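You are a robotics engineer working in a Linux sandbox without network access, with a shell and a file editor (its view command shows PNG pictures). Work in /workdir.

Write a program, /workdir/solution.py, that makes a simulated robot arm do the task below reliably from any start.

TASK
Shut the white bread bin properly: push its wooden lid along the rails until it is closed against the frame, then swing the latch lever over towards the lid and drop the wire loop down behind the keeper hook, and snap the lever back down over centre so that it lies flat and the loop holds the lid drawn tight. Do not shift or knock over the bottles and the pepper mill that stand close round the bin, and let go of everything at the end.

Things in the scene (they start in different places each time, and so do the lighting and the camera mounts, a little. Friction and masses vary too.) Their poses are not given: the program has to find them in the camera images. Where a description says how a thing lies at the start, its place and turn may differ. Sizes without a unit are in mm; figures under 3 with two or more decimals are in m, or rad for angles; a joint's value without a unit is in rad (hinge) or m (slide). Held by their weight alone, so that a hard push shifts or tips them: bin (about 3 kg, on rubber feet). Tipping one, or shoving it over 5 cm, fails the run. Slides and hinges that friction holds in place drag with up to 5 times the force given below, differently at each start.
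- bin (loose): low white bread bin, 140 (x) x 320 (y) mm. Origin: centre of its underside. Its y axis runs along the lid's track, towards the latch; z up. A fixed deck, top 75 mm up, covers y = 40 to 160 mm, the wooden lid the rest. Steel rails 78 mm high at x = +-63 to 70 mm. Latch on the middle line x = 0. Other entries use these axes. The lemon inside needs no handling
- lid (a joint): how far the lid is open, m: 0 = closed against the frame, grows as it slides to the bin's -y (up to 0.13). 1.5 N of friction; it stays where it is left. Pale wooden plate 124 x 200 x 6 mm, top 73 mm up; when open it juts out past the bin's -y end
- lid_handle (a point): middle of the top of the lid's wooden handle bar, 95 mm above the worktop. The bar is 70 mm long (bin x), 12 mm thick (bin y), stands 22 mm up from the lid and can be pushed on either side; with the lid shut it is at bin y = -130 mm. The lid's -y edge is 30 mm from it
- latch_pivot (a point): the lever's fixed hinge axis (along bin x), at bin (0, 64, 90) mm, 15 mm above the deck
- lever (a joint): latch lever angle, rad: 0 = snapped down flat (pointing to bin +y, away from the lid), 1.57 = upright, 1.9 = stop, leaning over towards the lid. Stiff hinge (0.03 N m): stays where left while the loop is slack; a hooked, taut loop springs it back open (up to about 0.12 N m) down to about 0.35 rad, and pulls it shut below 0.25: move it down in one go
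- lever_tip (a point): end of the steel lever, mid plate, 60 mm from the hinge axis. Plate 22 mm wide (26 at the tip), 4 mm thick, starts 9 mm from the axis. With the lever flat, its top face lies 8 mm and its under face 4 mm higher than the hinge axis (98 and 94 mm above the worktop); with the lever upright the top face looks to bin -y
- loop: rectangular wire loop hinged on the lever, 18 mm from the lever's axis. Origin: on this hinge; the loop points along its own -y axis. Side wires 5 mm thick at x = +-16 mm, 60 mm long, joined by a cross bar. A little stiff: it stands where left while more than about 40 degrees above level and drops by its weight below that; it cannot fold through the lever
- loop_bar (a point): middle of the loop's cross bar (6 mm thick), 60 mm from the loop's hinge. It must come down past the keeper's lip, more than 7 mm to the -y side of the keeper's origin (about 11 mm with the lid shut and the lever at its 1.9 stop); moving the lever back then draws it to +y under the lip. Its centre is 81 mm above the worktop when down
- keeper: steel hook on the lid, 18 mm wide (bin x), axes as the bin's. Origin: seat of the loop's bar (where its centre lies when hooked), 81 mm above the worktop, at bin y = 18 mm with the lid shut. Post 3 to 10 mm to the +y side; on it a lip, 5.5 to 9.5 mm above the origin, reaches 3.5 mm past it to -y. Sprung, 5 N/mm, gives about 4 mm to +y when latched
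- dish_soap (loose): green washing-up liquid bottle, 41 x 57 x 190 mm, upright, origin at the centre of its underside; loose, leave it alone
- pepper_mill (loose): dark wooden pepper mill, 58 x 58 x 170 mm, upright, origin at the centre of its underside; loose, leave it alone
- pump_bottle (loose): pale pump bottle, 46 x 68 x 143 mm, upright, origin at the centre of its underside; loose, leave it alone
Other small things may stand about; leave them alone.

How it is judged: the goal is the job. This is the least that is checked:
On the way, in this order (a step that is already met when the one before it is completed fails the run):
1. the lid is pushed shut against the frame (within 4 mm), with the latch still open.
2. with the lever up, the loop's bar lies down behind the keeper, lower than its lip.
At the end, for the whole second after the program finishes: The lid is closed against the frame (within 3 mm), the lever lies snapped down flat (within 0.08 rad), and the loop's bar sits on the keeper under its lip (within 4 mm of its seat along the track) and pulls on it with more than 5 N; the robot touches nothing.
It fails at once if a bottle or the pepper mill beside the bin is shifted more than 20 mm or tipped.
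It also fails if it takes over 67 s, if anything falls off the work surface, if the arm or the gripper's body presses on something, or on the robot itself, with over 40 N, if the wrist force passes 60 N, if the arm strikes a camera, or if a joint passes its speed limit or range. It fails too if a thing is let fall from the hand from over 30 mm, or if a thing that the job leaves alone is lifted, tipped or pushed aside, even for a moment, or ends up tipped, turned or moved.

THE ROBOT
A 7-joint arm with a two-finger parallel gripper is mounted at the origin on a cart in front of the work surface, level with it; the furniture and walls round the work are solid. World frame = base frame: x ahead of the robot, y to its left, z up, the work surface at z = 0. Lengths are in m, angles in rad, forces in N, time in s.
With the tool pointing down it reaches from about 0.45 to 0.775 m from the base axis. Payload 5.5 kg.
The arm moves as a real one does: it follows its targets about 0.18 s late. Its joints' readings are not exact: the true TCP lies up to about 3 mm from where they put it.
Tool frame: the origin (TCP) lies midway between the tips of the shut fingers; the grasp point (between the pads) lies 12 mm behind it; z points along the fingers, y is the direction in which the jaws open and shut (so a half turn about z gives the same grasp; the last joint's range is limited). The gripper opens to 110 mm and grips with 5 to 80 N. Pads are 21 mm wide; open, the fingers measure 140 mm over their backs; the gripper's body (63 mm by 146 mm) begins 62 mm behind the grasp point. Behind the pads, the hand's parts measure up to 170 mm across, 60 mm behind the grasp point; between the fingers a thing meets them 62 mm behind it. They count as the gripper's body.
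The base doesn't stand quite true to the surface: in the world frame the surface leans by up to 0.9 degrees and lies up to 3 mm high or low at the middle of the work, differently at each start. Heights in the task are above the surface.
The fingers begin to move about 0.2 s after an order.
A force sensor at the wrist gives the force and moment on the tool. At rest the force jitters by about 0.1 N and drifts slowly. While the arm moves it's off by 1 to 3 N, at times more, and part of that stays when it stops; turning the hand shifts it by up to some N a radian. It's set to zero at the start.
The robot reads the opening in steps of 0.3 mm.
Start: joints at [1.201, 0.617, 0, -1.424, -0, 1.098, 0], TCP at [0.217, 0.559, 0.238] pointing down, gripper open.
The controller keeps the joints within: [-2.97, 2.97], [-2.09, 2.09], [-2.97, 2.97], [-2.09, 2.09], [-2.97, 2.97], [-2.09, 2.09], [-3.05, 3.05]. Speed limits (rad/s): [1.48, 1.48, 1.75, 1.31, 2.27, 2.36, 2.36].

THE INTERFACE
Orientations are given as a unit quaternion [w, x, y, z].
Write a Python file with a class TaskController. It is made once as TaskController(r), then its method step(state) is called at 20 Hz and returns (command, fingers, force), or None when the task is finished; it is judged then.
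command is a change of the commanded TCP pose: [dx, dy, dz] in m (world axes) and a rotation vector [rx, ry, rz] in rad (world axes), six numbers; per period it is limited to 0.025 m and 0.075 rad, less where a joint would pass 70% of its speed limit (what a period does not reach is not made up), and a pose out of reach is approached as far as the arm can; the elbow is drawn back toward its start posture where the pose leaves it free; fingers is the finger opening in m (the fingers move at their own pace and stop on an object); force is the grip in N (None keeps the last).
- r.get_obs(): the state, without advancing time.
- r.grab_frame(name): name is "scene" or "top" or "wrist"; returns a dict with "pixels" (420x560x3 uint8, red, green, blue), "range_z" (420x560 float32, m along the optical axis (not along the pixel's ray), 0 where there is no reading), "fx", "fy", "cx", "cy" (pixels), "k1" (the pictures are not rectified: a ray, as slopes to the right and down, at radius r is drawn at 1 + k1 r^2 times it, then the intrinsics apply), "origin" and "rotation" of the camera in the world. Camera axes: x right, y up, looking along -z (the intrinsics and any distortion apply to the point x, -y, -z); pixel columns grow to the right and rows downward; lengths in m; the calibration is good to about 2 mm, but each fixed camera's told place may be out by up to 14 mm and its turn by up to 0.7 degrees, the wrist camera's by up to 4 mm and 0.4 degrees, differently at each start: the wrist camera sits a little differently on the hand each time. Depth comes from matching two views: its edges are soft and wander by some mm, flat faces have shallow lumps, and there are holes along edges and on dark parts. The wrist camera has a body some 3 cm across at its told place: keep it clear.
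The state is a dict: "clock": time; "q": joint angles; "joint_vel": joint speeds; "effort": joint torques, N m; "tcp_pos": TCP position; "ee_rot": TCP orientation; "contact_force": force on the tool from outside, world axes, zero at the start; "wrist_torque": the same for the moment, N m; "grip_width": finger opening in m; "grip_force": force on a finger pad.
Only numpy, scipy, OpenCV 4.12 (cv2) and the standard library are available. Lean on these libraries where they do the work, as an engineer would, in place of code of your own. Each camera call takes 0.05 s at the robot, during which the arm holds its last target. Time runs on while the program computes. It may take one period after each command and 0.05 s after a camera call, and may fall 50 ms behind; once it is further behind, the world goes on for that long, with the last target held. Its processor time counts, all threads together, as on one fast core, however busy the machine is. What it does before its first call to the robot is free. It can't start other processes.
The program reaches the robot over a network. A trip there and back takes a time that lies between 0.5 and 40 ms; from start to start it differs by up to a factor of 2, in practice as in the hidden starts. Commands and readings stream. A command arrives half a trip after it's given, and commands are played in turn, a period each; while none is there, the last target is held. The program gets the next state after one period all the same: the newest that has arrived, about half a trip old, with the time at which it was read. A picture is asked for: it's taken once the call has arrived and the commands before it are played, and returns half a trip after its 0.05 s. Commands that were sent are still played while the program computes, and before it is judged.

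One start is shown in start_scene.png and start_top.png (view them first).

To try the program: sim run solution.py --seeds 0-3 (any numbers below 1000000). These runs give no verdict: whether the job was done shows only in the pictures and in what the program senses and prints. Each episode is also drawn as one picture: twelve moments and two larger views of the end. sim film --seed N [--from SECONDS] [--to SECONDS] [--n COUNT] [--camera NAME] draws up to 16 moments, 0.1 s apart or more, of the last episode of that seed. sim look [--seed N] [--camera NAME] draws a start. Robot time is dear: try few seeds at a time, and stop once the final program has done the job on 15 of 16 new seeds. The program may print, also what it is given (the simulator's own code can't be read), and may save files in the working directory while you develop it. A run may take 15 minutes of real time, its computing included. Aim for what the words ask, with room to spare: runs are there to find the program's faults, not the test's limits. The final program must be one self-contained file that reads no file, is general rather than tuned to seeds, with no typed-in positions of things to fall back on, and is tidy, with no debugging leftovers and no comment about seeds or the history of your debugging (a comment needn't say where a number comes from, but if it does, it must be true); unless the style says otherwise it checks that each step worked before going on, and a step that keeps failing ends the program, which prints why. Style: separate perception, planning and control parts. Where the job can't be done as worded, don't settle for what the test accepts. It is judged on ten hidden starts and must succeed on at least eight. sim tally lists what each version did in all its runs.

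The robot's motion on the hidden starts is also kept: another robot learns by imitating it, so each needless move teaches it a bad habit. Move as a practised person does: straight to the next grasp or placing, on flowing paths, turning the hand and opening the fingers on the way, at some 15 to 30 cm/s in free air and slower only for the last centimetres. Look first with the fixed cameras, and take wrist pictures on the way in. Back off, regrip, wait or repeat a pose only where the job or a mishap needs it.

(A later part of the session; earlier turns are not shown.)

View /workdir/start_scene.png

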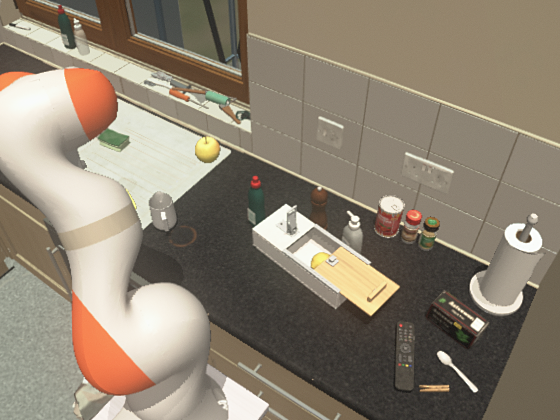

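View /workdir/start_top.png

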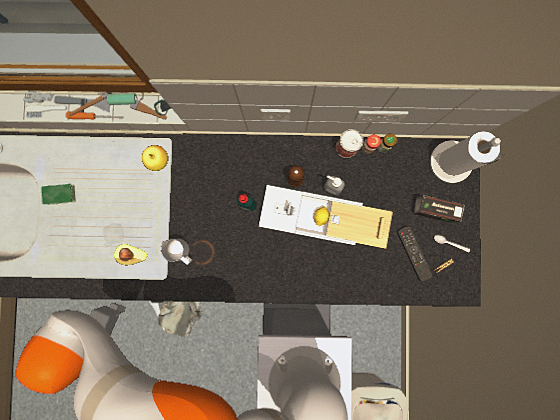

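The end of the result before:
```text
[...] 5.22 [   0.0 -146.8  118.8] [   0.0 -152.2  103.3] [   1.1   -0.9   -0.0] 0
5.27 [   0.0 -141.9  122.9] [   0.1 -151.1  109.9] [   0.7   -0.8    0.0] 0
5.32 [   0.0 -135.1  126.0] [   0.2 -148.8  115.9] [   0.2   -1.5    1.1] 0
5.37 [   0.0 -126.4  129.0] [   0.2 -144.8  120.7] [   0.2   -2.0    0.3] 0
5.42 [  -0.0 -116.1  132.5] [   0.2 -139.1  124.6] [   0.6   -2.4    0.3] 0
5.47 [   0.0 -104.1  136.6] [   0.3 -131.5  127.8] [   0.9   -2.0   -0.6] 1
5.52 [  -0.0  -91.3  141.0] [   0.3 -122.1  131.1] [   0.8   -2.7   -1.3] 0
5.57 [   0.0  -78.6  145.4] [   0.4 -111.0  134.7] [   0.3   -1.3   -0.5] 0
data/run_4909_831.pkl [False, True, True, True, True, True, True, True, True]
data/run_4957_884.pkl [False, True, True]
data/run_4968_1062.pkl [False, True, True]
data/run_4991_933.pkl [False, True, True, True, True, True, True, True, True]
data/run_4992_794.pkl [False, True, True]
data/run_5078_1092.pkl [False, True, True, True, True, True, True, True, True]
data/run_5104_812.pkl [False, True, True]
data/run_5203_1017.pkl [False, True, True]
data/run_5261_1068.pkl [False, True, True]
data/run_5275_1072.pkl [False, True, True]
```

```bash
cd /workdir; sim run dev4.py --seeds 8; cat solution.py
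```

```text
seed 8: ran (14.7 s)
  peaks (forces smoothed over 0.04 s; joint_speed as a share of its limit): {'wrist_N': 29.87, 'joint_speed': 0.46}
  printed:
     2.01 approaching the bin until [-31.8  74.8 234.6]
       survey [0.83  0.159 0.161 0.102] [3. 3. 1.]
     9.08 swinging the lever over end [  0.   56.1 135.6]
       latch [1.89  0.081 0.147 0.047]
     12.59 pressing the lever down touch [1.000e-01 1.026e+02 9.830e+01]
       latch [-0.01   0.083  0.172  0.124]
    The bin is shut and latched.
    log 4968_1062 corr [-1.2 -1.3  1.4] origin [0.479 0.114 0.001] yaw 15 open 0.061
seed 8 drawn, picture: /workdir/pics/film_26_8.png
1 run
"""Shut the bread bin and latch it, using the shut fingers as a pusher.

Perception turns depth pictures into the bin's frame and the state of its latch.
Planning lays fingertip paths in the bin's frame.  Control follows those paths,
feels for the stops, and checks each step before it goes on to the next.
"""
from collections import namedtuple

import cv2
import numpy as np
from scipy.spatial.transform import Rotation

MM = 1e-3

# The bin, in its own frame.  Pairs are (y, z).
BIN_WIDTH, BIN_LENGTH = 140 * MM, 320 * MM
DECK_Z, DECK_NEAR_Y, DECK_FAR_Y = 75 * MM, 40 * MM, 160 * MM
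LID_Z, LID_TRAVEL = 73 * MM, 130 * MM
HANDLE_BACK_Y, HANDLE_TOP_Z = -136 * MM, 95 * MM      # with the lid shut
PIVOT = np.array([64, 90]) * MM
LEVER_LENGTH, LEVER_STOP = 60 * MM, 1.9
LEVER_UNDER, LEVER_TOP = 4 * MM, 8 * MM               # the faces' offsets from the hinge axis
LOOP_HINGE = (17.6 * MM, -3.8 * MM)                   # along the lever, and off it
LOOP_LENGTH = 60 * MM
WIRE_X, WIRE_RADIUS = 16 * MM, 2.5 * MM
LIP_UNDER_Z = 86.5 * MM
TALLEST_BOTTLE = 190 * MM

# The robot.
PERIOD = 0.05
FINGER_HALF = 10.5 * MM                               # half a finger's width, along tool x
SHOULDER = np.array([0.0, 0.0, 0.36])
UPPER_ARM, FOREARM, WRIST_TO_TCP = 0.42, 0.40, 0.2835
WRIST_REACH = np.array([0.43, 0.78])                  # shoulder to wrist, with the elbow well within its range
ELBOW_RATE = 0.6                                      # rad/s


class StepFailed(Exception):
    """The job cannot go on; the message says why."""


def rotation_of(quaternion):
    return Rotation.from_quat(np.roll(quaternion, -1))


def lever_point(angle, along, off):
    """(y, z) of the point `along` the lever and `off` it towards its top face."""
    c, s = np.cos(angle), np.sin(angle)
    return PIVOT + np.array([along * c - off * s, along * s + off * c])


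# ---------------------------------------------------------------- perception

class BinFrame:
    """The bin's origin and axes in the world."""

    def __init__(self, origin, y_axis, up):
        x_axis = np.cross(y_axis, up)
        x_axis /= np.linalg.norm(x_axis)
        self.origin = origin
        self.axes = np.column_stack([x_axis, np.cross(up, x_axis), up])

    @property
    def yaw(self):
        return np.arctan2(self.axes[1, 0], self.axes[0, 0])

    def to_world(self, points):
        return points @ self.axes.T + self.origin

    def to_bin(self, points):
        return (points - self.origin) @ self.axes


class View:
    """A picture as a grid of world points."""

    def __init__(self, frame):
        self.pixels = frame["pixels"]
        self.depth = frame["range_z"]
        self.valid = self.depth > 0
        self.origin = np.array(frame["origin"], float)
        rows, cols = np.indices(self.depth.shape, dtype=np.float32)
        right = (cols - np.float32(frame["cx"])) / np.float32(frame["fx"])
        down = (rows - np.float32(frame["cy"])) / np.float32(frame["fy"])
        drawn_r2, scale = right ** 2 + down ** 2, 1.0
        for _ in range(3):
            scale = 1 + np.float32(frame["k1"]) * drawn_r2 / scale ** 2
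        local = np.dstack([right / scale, -down / scale, -np.ones_like(down)]) * self.depth[..., None]
        self.points = local @ rotation_of(frame["rotation"]).as_matrix().T + self.origin

    def shift(self, offset):
        self.points += offset
        self.origin += offset

    def in_bin(self, frame):
        return frame.to_bin(self.points[self.valid])


def within(values, low, high):
    return (values > low) & (values < high)


def fit_plane(points, tolerances):
    """A point on and the upward normal of the main, nearly level plane among `points`."""
    if len(points) < 200:
        raise StepFailed("the worktop is not in view")
    points = points[::max(1, len(points) // 4000)]
    design = np.column_stack([points[:, :2], np.ones(len(points))])
    coef = np.array([0.0, 0.0, np.median(points[:, 2])])
    for tolerance in tolerances:
        near = np.abs(design @ coef - points[:, 2]) < tolerance
        coef = np.linalg.lstsq(design[near], points[near, 2], rcond=None)[0]
    normal = np.array([-coef[0], -coef[1], 1.0])
    return points[near].mean(axis=0), normal / np.linalg.norm(normal)


def find_bin(view):
    """Rough frame of the bin, and how far its lid is open, from the overhead camera."""
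    reachable = view.valid & (np.linalg.norm(view.points[..., :2], axis=-1) < 0.95)
    base, up = fit_plane(view.points[reachable & (np.abs(view.points[..., 2]) < 0.04)],
                         (0.02, 0.012, 0.008, 0.005, 0.005))
    height = (view.points - base) @ up
    level = reachable & within(height, DECK_Z - 0.02, HANDLE_TOP_Z + 0.005)
    hsv = cv2.cvtColor(view.pixels, cv2.COLOR_RGB2HSV)
    mask = cv2.morphologyEx(level.astype(np.uint8), cv2.MORPH_CLOSE, np.ones((3, 3), np.uint8))
    outlines, _ = cv2.findContours(mask, cv2.RETR_EXTERNAL, cv2.CHAIN_APPROX_SIMPLE)
    cv2.drawContours(mask, outlines, -1, 1, cv2.FILLED)
    mask = cv2.morphologyEx(mask, cv2.MORPH_OPEN, cv2.getStructuringElement(cv2.MORPH_ELLIPSE, (11, 11)))
    count, labels = cv2.connectedComponents(mask)
    for label in range(1, count):
        blob = (labels == label) & level
        if blob.sum() < 500:
            continue
        xy = view.points[blob][:, :2]
        centre, sides, degrees = cv2.minAreaRect(xy.astype(np.float32))
        if abs(min(sides) - BIN_WIDTH) > 0.03 or not -0.02 < max(sides) - BIN_LENGTH < LID_TRAVEL + 0.03:
            continue
        heading = np.radians(degrees if sides[0] > sides[1] else degrees + 90)
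        axis = np.array([np.cos(heading), np.sin(heading)])
        along, saturation = (xy - centre) @ axis, hsv[..., 1][blob]
        if np.median(saturation[along > 0.1]) > np.median(saturation[along < -0.1]):
            axis = -axis                               # the wooden end is -y, the white end +y
        origin = np.append(centre + axis * (max(sides) / 2 - DECK_FAR_Y), 0.0)
        return BinFrame(origin, np.append(axis, 0.0), np.array([0.0, 0.0, 1.0])), max(sides) - BIN_LENGTH
    raise StepFailed("the overhead camera shows nothing of the bin's size")


class WristCamera:
    """The wrist camera, its told place corrected by where it sees the shut fingers."""

    def __init__(self, robot):
        """To be made while the arm is at rest."""
        self.robot = robot
        frame, state = robot.grab_frame("wrist"), robot.get_obs()
        to_tool = rotation_of(state["ee_rot"]).inv()
        self.place = to_tool.apply(frame["origin"] - state["tcp_pos"])
        self.turn = to_tool * rotation_of(frame["rotation"])
        self.correction = None

    def look(self):
        """A view, and where the fingertip was when it was taken."""
        frame = self.robot.grab_frame("wrist")
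        view = View(frame)
        tool = (rotation_of(frame["rotation"]) * self.turn.inv()).as_matrix()
        fingertip = view.origin - tool @ self.place
        if self.correction is None:
            self.correction = -finger_offset((view.points[view.valid & (view.depth < 0.2)] - fingertip) @ tool)
        view.shift(tool @ self.correction)
        return view, fingertip


def finger_offset(p):
    """How far from their true place the shut fingers appear among points `p` in the tool frame."""
    p = p[(np.abs(p[:, 0] + FINGER_HALF) < 6 * MM) & (np.abs(p[:, 1]) < 22 * MM) & within(p[:, 2], -45 * MM, 8 * MM)]
    if len(p) < 200:
        raise StepFailed("the wrist camera does not see the fingers")
    face = np.median(p[:, 0])
    p = p[np.abs(p[:, 0] - face) < 1.2 * MM]
    middle = np.percentile(p[:, 1], [5, 95]).mean()
    tip = np.percentile(p[:, 2], 99) + 2 * MM          # depth edges are soft and fall short
    return np.array([face + FINGER_HALF, middle, tip])


def strip_ends(position, value, width=6 * MM):
    """Rows of (position, least value, greatest value) over the well filled strips of `position`."""
    index = np.floor(position / width).astype(int)
    strips = [((k + 0.5) * width, value[index == k]) for k in np.unique(index)]
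    return np.array([(at, v.min(), v.max()) for at, v in strips if len(v) > 10]).reshape(-1, 3)


def refine_bin(view, rough):
    """Exact frame of the bin from the edges of its deck and rails in a wrist picture."""
    _, up = fit_plane(view.points[view.valid & (np.abs(view.points[..., 2]) < 0.025)],
                      (0.01, 0.005, 0.003, 0.002))
    frame = BinFrame(rough.origin, rough.axes[:, 1], up)
    x, y, z = np.moveaxis(frame.to_bin(view.points), -1, 0)
    about = view.valid & (np.abs(x) < 0.11) & within(y, -0.08, 0.2) & (np.abs(z - DECK_Z) < 0.02)
    on_deck = about & (np.abs(x) < 0.05) & within(y, 0.06, 0.14)
    if on_deck.sum() < 300:
        raise StepFailed("the wrist camera does not see the bin's deck")
    deck_z = np.median(z[on_deck])
    level = about & within(z - deck_z, -4 * MM, 6 * MM)
    _, labels = cv2.connectedComponents(level.astype(np.uint8))
    top = view.points[labels == np.bincount(labels[level & on_deck]).argmax()]
    frame.origin = frame.origin + (deck_z - DECK_Z) * up
    for _ in range(2):
        x, y, _ = frame.to_bin(top).T
        across = strip_ends(y, x)
        across = across[np.abs(across[:, 2] - across[:, 1] - BIN_WIDTH) < 6 * MM]
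        deck = y > DECK_NEAR_Y - 0.035
        along = strip_ends(x[deck], y[deck])
        along = along[np.abs(along[:, 2] - along[:, 1] - (DECK_FAR_Y - DECK_NEAR_Y)) < 6 * MM]
        if len(across) < 10 or len(along) < 5:
            raise StepFailed("the deck's edges are not clear in the wrist picture")
        slope, middle_x = np.polyfit(across[:, 0], across[:, 1:].mean(axis=1), 1)
        middle_y = np.median(along[:, 1:].mean(axis=1) + slope * along[:, 0]) - (DECK_NEAR_Y + DECK_FAR_Y) / 2
        frame = BinFrame(frame.to_world(np.array([middle_x + slope * middle_y, middle_y, 0.0])),
                         frame.axes @ [slope, 1.0, 0.0], up)
    return frame


def best_angle(points, centre, angles, span, offsets):
    """The angle at which most (y, z) points lie on a line beside the ray from `centre`; None if few do."""
    y, z = (points - centre).T
    c, s = np.cos(angles)[:, None], np.sin(angles)[:, None]
    miss = z * c - y * s - np.reshape(offsets, (-1, 1))
    support = (within(y * c + z * s, *span) * np.exp(-(miss / (1.5 * MM)) ** 2)).sum(axis=1)
    return angles[support.argmax()] if support.max() > 10 else None


Latch = namedtuple("Latch", "lever bar_z top rear")


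def read_latch(view, fingertip, frame):
    """Lever angle, height of the loop's bar, and how far the latch reaches up and towards +y."""
    p = view.in_bin(frame)
    p = p[(np.abs(p[:, 0]) < 0.022) & within(p[:, 1], -0.01, 0.145) & within(p[:, 2], DECK_Z + 5 * MM, 0.178)]
    finger = frame.to_bin(fingertip)
    p = p[(np.abs(p[:, 1] - finger[1]) > FINGER_HALF + 4 * MM) | (p[:, 2] < finger[2] - 6 * MM)]
    side, yz = np.abs(p[:, 0]), p[:, 1:]

    angles = np.arange(-0.1, LEVER_STOP + 0.1, 0.01)
    eye_y, eye_z = frame.to_bin(view.origin)[1:] - PIVOT
    seen_face = np.where(eye_z * np.cos(angles) > eye_y * np.sin(angles), LEVER_TOP, LEVER_UNDER)
    lever = best_angle(yz[side < 9 * MM], PIVOT, angles, (22 * MM, LEVER_LENGTH + MM), seen_face)
    if lever is None:
        raise StepFailed("the wrist camera does not see the lever")

    hinge = lever_point(lever, *LOOP_HINGE)
    loop = best_angle(yz[np.abs(side - WIRE_X) < 2 * MM], hinge, np.arange(lever, np.pi + 0.6, 0.01),
                      (22 * MM, LOOP_LENGTH), -WIRE_RADIUS)
    bar_z = np.inf if loop is None else hinge[1] + LOOP_LENGTH * np.sin(loop)
    tip = lever_point(lever, LEVER_LENGTH, LEVER_UNDER)
    high = yz[yz[:, 1] > tip[1] - 15 * MM]
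    return Latch(lever, bar_z, np.percentile(high[:, 1], 99.5), max(tip[0], np.percentile(high[:, 0], 99)))


def lid_looks_shut(view, frame):
    """Whether the lid meets the deck on both sides of the latch, with no sight of the bin's inside."""
    x, y, z = view.in_bin(frame).T
    joint = within(np.abs(x), 25 * MM, 55 * MM) & (np.abs(y - DECK_NEAR_Y) < 20 * MM) & (z < DECK_Z + 5 * MM)
    lid_side = joint & (y < DECK_NEAR_Y - 5 * MM)
    return lid_side.sum() > 200 and np.mean(z[joint] < LID_Z - 3 * MM) < 0.01


# ------------------------------------------------------------------ planning

FAST, BRISK, GENTLE, SLOW = 0.27, 0.13, 0.07, 0.035     # m/s
CREEP, PRESS = 0.016, 0.008                            # m/s, up to a stop: sideways, and downwards
ACCELERATION = 0.7                                     # m/s^2
TRAVEL_Z = TALLEST_BOTTLE + 48 * MM
LOOK_Y = 80 * MM                                       # from here the wrist camera sees the whole deck
PUSH_START_Z, PUSH_END_Z = LID_Z + 14 * MM, LID_Z + 8 * MM
SHUT_Y = HANDLE_BACK_Y - FINGER_HALF                   # the fingertip when it has shut the lid
HEADROOM = 16 * MM                                     # above the latch
BITE = 11 * MM                                         # how far the fingertip overlaps the lever's end
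WIPE = 10 * MM                                         # more overlap, per radian of the lever's lean

# A fingertip position in the bin's frame, the speed on the way to it, and how far its corner is rounded.
Waypoint = namedtuple("Waypoint", "point speed blend")


def at(y, z, speed, blend=0.0, x=0.0):
    return Waypoint(np.array([x, y, z]), speed, blend)


def plan_to_handle(opening):
    """Down behind the handle."""
    y = SHUT_Y - opening - 15 * MM
    return [at(y - 8 * MM, HANDLE_TOP_Z + 35 * MM, FAST, 50 * MM), at(y, PUSH_START_Z, BRISK, 10 * MM)]


def plan_approach(opening):
    """Over the bottles and the latch, and on towards the handle."""
    return [at(LOOK_Y - 30 * MM, TRAVEL_Z, FAST, 80 * MM, x=-25 * MM)] + plan_to_handle(opening)


def plan_second_look():
    return [at(LOOK_Y, TRAVEL_Z + 50 * MM, BRISK)]


def plan_lid_home():
    """The last stretch, aiming a little past the frame."""
    return [at(SHUT_Y + 6 * MM, PUSH_END_Z - 2 * MM, CREEP)]


def plan_lid_push(opening):
    """Up to the handle and along the rails with it.

    The finger sinks as it pushes, so that its friction presses the bin onto its feet.
    """
    meet = min(SHUT_Y - opening + 4 * MM, SHUT_Y - 8 * MM)
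    return [at(meet, PUSH_START_Z - MM, GENTLE), at(SHUT_Y - 5 * MM, PUSH_END_Z, BRISK)] + plan_lid_home()


def plan_leave_handle():
    return [at(SHUT_Y - 6 * MM, PUSH_END_Z + 2 * MM, BRISK, 6 * MM),
< truncated lines 331-360 >
...   """From above the keeper over the latch, down behind the lever, and round with it to its stop."""
    first = min(latch.lever, LEVER_STOP - 0.3)
    meet_y, meet_z = lever_pusher(first, LEVER_UNDER)
    behind = latch.rear + FINGER_HALF + 8 * MM
    run_up_z = max(meet_z - (behind - meet_y) / np.tan(min(first, np.pi / 2)) - 4 * MM, DECK_Z + 12 * MM)
    return ([at(behind + 3 * MM, latch.top + HEADROOM, FAST, 22 * MM), at(behind, run_up_z, BRISK, 5 * MM)]
            + lever_arc(first, LEVER_STOP - 0.1, LEVER_UNDER, GENTLE)
            + [at(*lever_pusher(LEVER_STOP - 0.02, LEVER_UNDER), CREEP)])


def loop_pusher(elevation):
    """Fingertip (y, z) that rests on the bar of the loop at `elevation` above level, lever at its stop."""
    bar = lever_point(LEVER_STOP, *LOOP_HINGE) + LOOP_LENGTH * np.array([-np.cos(elevation), np.sin(elevation)])
    return bar + [4 * MM * np.sign(elevation), 3 * MM]


def plan_before_lever(speed):
    """Just short of the lever's top face, ready to push it back."""
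    y, z = lever_pusher(LEVER_STOP, LEVER_TOP)
    return [at(y - 6 * MM, z, speed)]


def plan_tip_loop():
    """Over the lever's end and down on the loop's bar until the loop falls by its weight."""
    over = lever_point(LEVER_STOP, LEVER_LENGTH, LEVER_UNDER)[1] + 10 * MM
    return [at(lever_pusher(LEVER_STOP, LEVER_UNDER)[0] + MM, over, BRISK, 8 * MM),
            at(loop_pusher(0.8)[0], over, BRISK, 12 * MM),
            at(*loop_pusher(0.3), GENTLE, 6 * MM)] + plan_before_lever(SLOW)


def plan_press_loop():
    """Round the loop's whole arc, for a loop that has not fallen."""
    arc = [at(*loop_pusher(elevation), GENTLE, 5 * MM) for elevation in (0.35, 0.1, -0.15)]
    return arc + [at(*loop_pusher(-0.3), SLOW), at(*loop_pusher(-0.43), PRESS)]


def plan_leave_loop():
    return [at(*loop_pusher(0.3), GENTLE, 10 * MM)] + plan_before_lever(GENTLE)


def plan_lever_down(angle):
    """Round with the lever in one go, creeping for the last stretch and aiming a little past flat."""
    y, z = lever_pusher(0.0, LEVER_TOP)
    return (lever_arc(angle, 0.15, LEVER_TOP, GENTLE)
            + [at(y, z + 3.5 * MM, SLOW), at(y, z - 4 * MM, PRESS)])


def plan_lever_down_again(latch):
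    """From above, onto a lever that has not stayed down."""
    angle = min(latch.lever + 0.25, LEVER_STOP)
    y, _ = lever_pusher(angle, LEVER_TOP)
    tip_z = lever_point(latch.lever, LEVER_LENGTH, LEVER_TOP)[1]
    return [at(y, tip_z + 30 * MM, BRISK, 15 * MM)] + plan_lever_down(angle)


def plan_withdraw():
    """Up off the lever, to where the wrist camera sees the whole latch."""
    y, z = lever_pusher(0.0, LEVER_TOP)
    return [at(y, z + 25 * MM, BRISK, 15 * MM), at(PIVOT[0], z + 85 * MM, FAST)]


def elbow_angle(positions):
    reach = np.clip(np.linalg.norm(positions + [0.0, 0.0, WRIST_TO_TCP] - SHOULDER, axis=1), *WRIST_REACH)
    return np.arccos((reach ** 2 - UPPER_ARM ** 2 - FOREARM ** 2) / (2 * UPPER_ARM * FOREARM))


def time_path(points, speeds, blends, start_speed):
    """Round a polyline's corners and time it; returns positions and velocities, a period apart."""
    legs = np.diff(points, axis=0)
    lengths = np.maximum(np.linalg.norm(legs, axis=1), 1e-9)
    units = legs / lengths[:, None]
    room = np.concatenate([lengths[:1], lengths[1:] / 2])
    cuts = np.concatenate([[0.0], np.minimum(blends[:-1], np.minimum(room[:-1], room[1:])), [0.0]])
    pieces, limits = [], []
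    for i, speed in enumerate(speeds):
        corner = points[i + 1]
        begin, end = points[i] + units[i] * cuts[i], corner - units[i] * cuts[i + 1]
        straight = np.linspace(begin, end, 2 + int(np.linalg.norm(end - begin) / MM))
        pieces.append(straight)
        limits.append(np.full(len(straight), speed))
        if cuts[i + 1] > 0:
            t = np.linspace(0, 1, 21)[:, None]
            after = corner + units[i + 1] * cuts[i + 1]
            pieces.append((1 - t) ** 2 * end + 2 * t * (1 - t) * corner + t ** 2 * after)
            tangent = (1 - t) * units[i] + t * units[i + 1]
            bend = np.linalg.norm(np.cross(units[i], units[i + 1])) + 1e-9
            radius = 2 * cuts[i + 1] * np.linalg.norm(tangent, axis=1) ** 3 / bend
            limits.append(np.minimum(np.sqrt(ACCELERATION * radius) + 1e-3, np.linspace(speed, speeds[i + 1], 21)))
    path, limit = np.vstack(pieces), np.concatenate(limits) ** 2
    steps = np.linalg.norm(np.diff(path, axis=0), axis=1)
    elbow_turns = np.abs(np.diff(elbow_angle(path)))
    limit[1:] = np.minimum(limit[1:], (ELBOW_RATE * (steps + 1e-9) / (elbow_turns + 1e-12)) ** 2)
    gain = 2 * ACCELERATION * np.concatenate([[0.0], np.cumsum(steps)])
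    limit[0], limit[-1] = start_speed ** 2, 0.0
    limit = np.minimum.accumulate(limit - gain) + gain
    limit = np.minimum.accumulate((limit + gain)[::-1])[::-1] - gain
    speed = np.sqrt(np.maximum(limit, 1e-5))
    times = np.concatenate([[0.0], np.cumsum(2 * steps / (speed[1:] + speed[:-1]))])
    ticks = np.arange(0.0, times[-1] + 2 * PERIOD, PERIOD)
    positions = np.column_stack([np.interp(ticks, times, axis) for axis in path.T])
    velocities = (positions[2:] - positions[:-2]) / (2 * PERIOD)
    velocities[-1] = 0.0
    return positions[1:-1], velocities


def hand_orientation(position, yaw):
    """Pointing down with tool x at `yaw`, leaning just enough to keep the wrist within its reach."""
    radius = np.hypot(*position[:2])
    rise = position[2] + WRIST_TO_TCP - SHOULDER[2]
    wrist_radius = np.clip(radius, *np.sqrt(np.maximum(WRIST_REACH ** 2 - rise ** 2, 0.0)))
    lean = (wrist_radius - radius) / WRIST_TO_TCP * np.array([-position[1], position[0], 0.0]) / radius
    return Rotation.from_rotvec(lean) * Rotation.from_euler("xz", [np.pi, yaw])


# ------------------------------------------------------------------- control

class Arm:
    """Turns paths into pose changes, one each period, and watches the wrist force."""

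    LEAD = 0.11            # s; the target leads the path by most of the arm's lag
    SWERVE = 0.2           # s; how far ahead a moving hand bends onto a new path
    TURN_RATE = 0.6        # rad/s
    TOUCH_FORCE = 5.0      # N; the rise that marks a stop while creeping
    CRASH_FORCE = 30.0     # N

    def __init__(self, state):
        self.state = state
        self.position = np.array(state["tcp_pos"], float)
        self.velocity = np.zeros(3)
        self.target = self.position.copy()
        self.orientation = rotation_of(state["ee_rot"])
        tool_x = self.orientation.apply([1.0, 0.0, 0.0])
        self.yaw = self.goal_yaw = np.arctan2(tool_x[1], tool_x[0])
        self.yaw_rate = 0.0

    def turn_to(self, yaw):
        self.goal_yaw = self.yaw + (yaw - self.yaw + np.pi) % (2 * np.pi) - np.pi

    def command(self, position, velocity):
        wanted = np.clip(2.5 * (self.goal_yaw - self.yaw), -self.TURN_RATE, self.TURN_RATE)
        self.yaw_rate += np.clip(wanted - self.yaw_rate, -PERIOD, PERIOD)
        self.yaw += self.yaw_rate * PERIOD
        target = position + self.LEAD * velocity
        orientation = hand_orientation(target, self.yaw)
        change = np.concatenate([target - self.target, (orientation * self.orientation.inv()).as_rotvec()])
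        self.position, self.velocity, self.target, self.orientation = position, velocity, target, orientation
        return change

    def hold(self, periods):
        for _ in range(periods):
            yield self.command(self.position, np.zeros(3))

    def follow(self, frame, waypoints, until=None):
        """Follow `waypoints`, flowing on from the present motion.

        Returns "until" as soon as `until()` holds (still moving), "touch" on meeting a stop
        while creeping along the last leg, "blocked" on a hard contact, and otherwise "end".
        """
        points = [self.position] + [frame.to_world(w.point) for w in waypoints]
        speeds, blends = [w.speed for w in waypoints], [w.blend for w in waypoints]
        speed = np.linalg.norm(self.velocity)
        if speed > GENTLE:
            points.insert(1, self.position + self.SWERVE * self.velocity)
            speeds, blends = [speed] + speeds, [self.SWERVE * speed] + blends
        last_leg = points[-1] - points[-2]
        creep_length = np.linalg.norm(last_leg)
        feeling = speeds[-1] <= CREEP
        least = np.inf
        for position, velocity in zip(*time_path(np.array(points), speeds, np.array(blends), speed)):
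            yield self.command(position, velocity)
            force = self.state["contact_force"]
            if np.linalg.norm(force) > self.CRASH_FORCE and force @ velocity < 0:
                return self.halt("blocked")
            if feeling and np.linalg.norm(points[-1] - position) < creep_length:
                resistance = -force @ last_leg / creep_length
                least = min(least, resistance)
                if resistance > least + self.TOUCH_FORCE:
                    return self.halt("touch")
            if until is not None and until():
                return "until"
        return "end"

    def halt(self, reason):
        self.position, self.velocity = np.array(self.state["tcp_pos"], float), np.zeros(3)
        return reason


class TaskController:
    TRIES = 3
    GRIP = 30.0            # N, holding the fingers shut
    FALL_PERIODS = 3       # for the loop to finish falling
    SHUT_WITHIN = 3 * MM
    BIN_SLID = 1.5 * MM    # pushing on this far past the frame means that the bin has moved
    LEVER_OVER, LEVER_FLAT = 1.75, 0.06

    def __init__(self, r):
        self.robot = r
        self.camera = WristCamera(r)
        self.arm = Arm(r.get_obs())
        self.frame = self.opening = self.latch = None
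        self.job = self.run()

    def step(self, state):
        self.arm.state = state
        try:
            return next(self.job), 0.0, self.GRIP
        except StopIteration:
            print("The bin is shut and latched.")
        except StepFailed as reason:
            print(f"Giving up: {reason}.")
        return None

    def run(self):
        self.frame, self.opening = yield from self.observe(lambda: find_bin(View(self.robot.grab_frame("top"))))
        yield from self.approach()
        yield from self.shut_lid()
        yield from self.hook_loop()
        yield from self.snap_lever()

    def fingertip(self):
        return self.frame.to_bin(self.arm.state["tcp_pos"])

    def loop_is_down(self):
        return self.latch.bar_z < LIP_UNDER_Z

    def move(self, waypoints, what, until=None):
        outcome = yield from self.arm.follow(self.frame, waypoints, until)
        if outcome == "blocked":
            yield from self.arm.hold(4)
            raise StepFailed(f"the hand met something hard while {what}")
        return outcome

    def observe(self, measure):
        """The result of `measure()`, which gets a few tries while the arm stays put."""
        for _ in range(self.TRIES - 1):
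            try:
                return measure()
            except StepFailed:
                yield from self.arm.hold(3)
        return measure()

    def look_at_latch(self):
        self.latch = yield from self.observe(lambda: read_latch(*self.camera.look(), self.frame))

    def survey(self):
        view, fingertip = self.camera.look()
        self.frame = refine_bin(view, self.frame)
        self.latch = read_latch(view, fingertip, self.frame)

    def approach(self):
        """Head for the handle, and measure the bin and its latch while passing over them."""
        self.arm.turn_to(self.frame.yaw - np.pi / 2)
        yield from self.move(plan_approach(self.opening), "approaching the bin",
                             until=lambda: self.fingertip()[1] < LOOK_Y and abs(self.fingertip()[0]) < BIN_WIDTH)
        try:
            self.survey()
        except StepFailed:
            yield from self.move(plan_second_look(), "going for a second look")
            yield from self.observe(self.survey)
        self.arm.turn_to(self.frame.yaw - np.pi / 2)

    def shut_lid(self):
        """Push until the frame is felt to stop the lid; if the bin gives way instead, look at the lid."""
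        path = plan_to_handle(self.opening) + plan_lid_push(self.opening)
        for _ in range(self.TRIES):
            outcome = yield from self.move(path, "pushing the lid")
            gap = SHUT_Y - self.fingertip()[1]
            if gap < self.SHUT_WITHIN:
                break
            path = plan_lid_home()
        else:
            yield from self.move(plan_leave_handle(), "leaving the lid")
            raise StepFailed(f"the lid sticks {gap / MM:.0f} mm short of the frame")
        if gap < -self.BIN_SLID:
            self.frame.origin = self.frame.to_world(np.array([0.0, -gap, 0.0]))
        if outcome != "touch":
            yield from self.move(plan_leave_handle() + plan_above_keeper(self.latch), "going to look at the lid")
            if not lid_looks_shut(self.camera.look()[0], self.frame):
                raise StepFailed("the bin slides away before the lid is shut")

    def hook_loop(self):
        """Swing the lever over and tip the loop, until its bar is seen lying below the keeper's lip."""
        for _ in range(self.TRIES):
            path = plan_leave_handle() if self.fingertip()[2] < HANDLE_TOP_Z else []
            if self.fingertip()[2] < self.latch.top:
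                path += plan_above_keeper(self.latch)
            yield from self.move(path + plan_lever_over(self.latch), "swinging the lever over")
            yield from self.move(plan_tip_loop(), "tipping the loop")
            for _ in range(2):
                yield from self.arm.hold(self.FALL_PERIODS)
                yield from self.look_at_latch()
                if self.loop_is_down():
                    break
            if self.latch.lever > self.LEVER_OVER and not self.loop_is_down():
                yield from self.move(plan_press_loop(), "pressing the loop down")
                yield from self.move(plan_leave_loop(), "leaving the loop")
                yield from self.look_at_latch()
            if self.latch.lever > np.pi / 2 and self.loop_is_down():
                return
        raise StepFailed("the loop would not go down behind the keeper")

    def snap_lever(self):
        """Push the lever back and down, let go, and see that it lies flat with the loop under the lip."""
        path = plan_lever_down(LEVER_STOP)
        for _ in range(self.TRIES):
            yield from self.move(path, "pressing the lever down")
            yield from self.move(plan_withdraw(), "letting go of the lever")
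            yield from self.look_at_latch()
            if not self.loop_is_down():
                raise StepFailed("the loop came off the keeper as the lever went down")
            if self.latch.lever < self.LEVER_FLAT:
                return
            path = plan_lever_down_again(self.latch)
        raise StepFailed(f"the lever would not stay down (it stands at {self.latch.lever:.2f} rad)")
```

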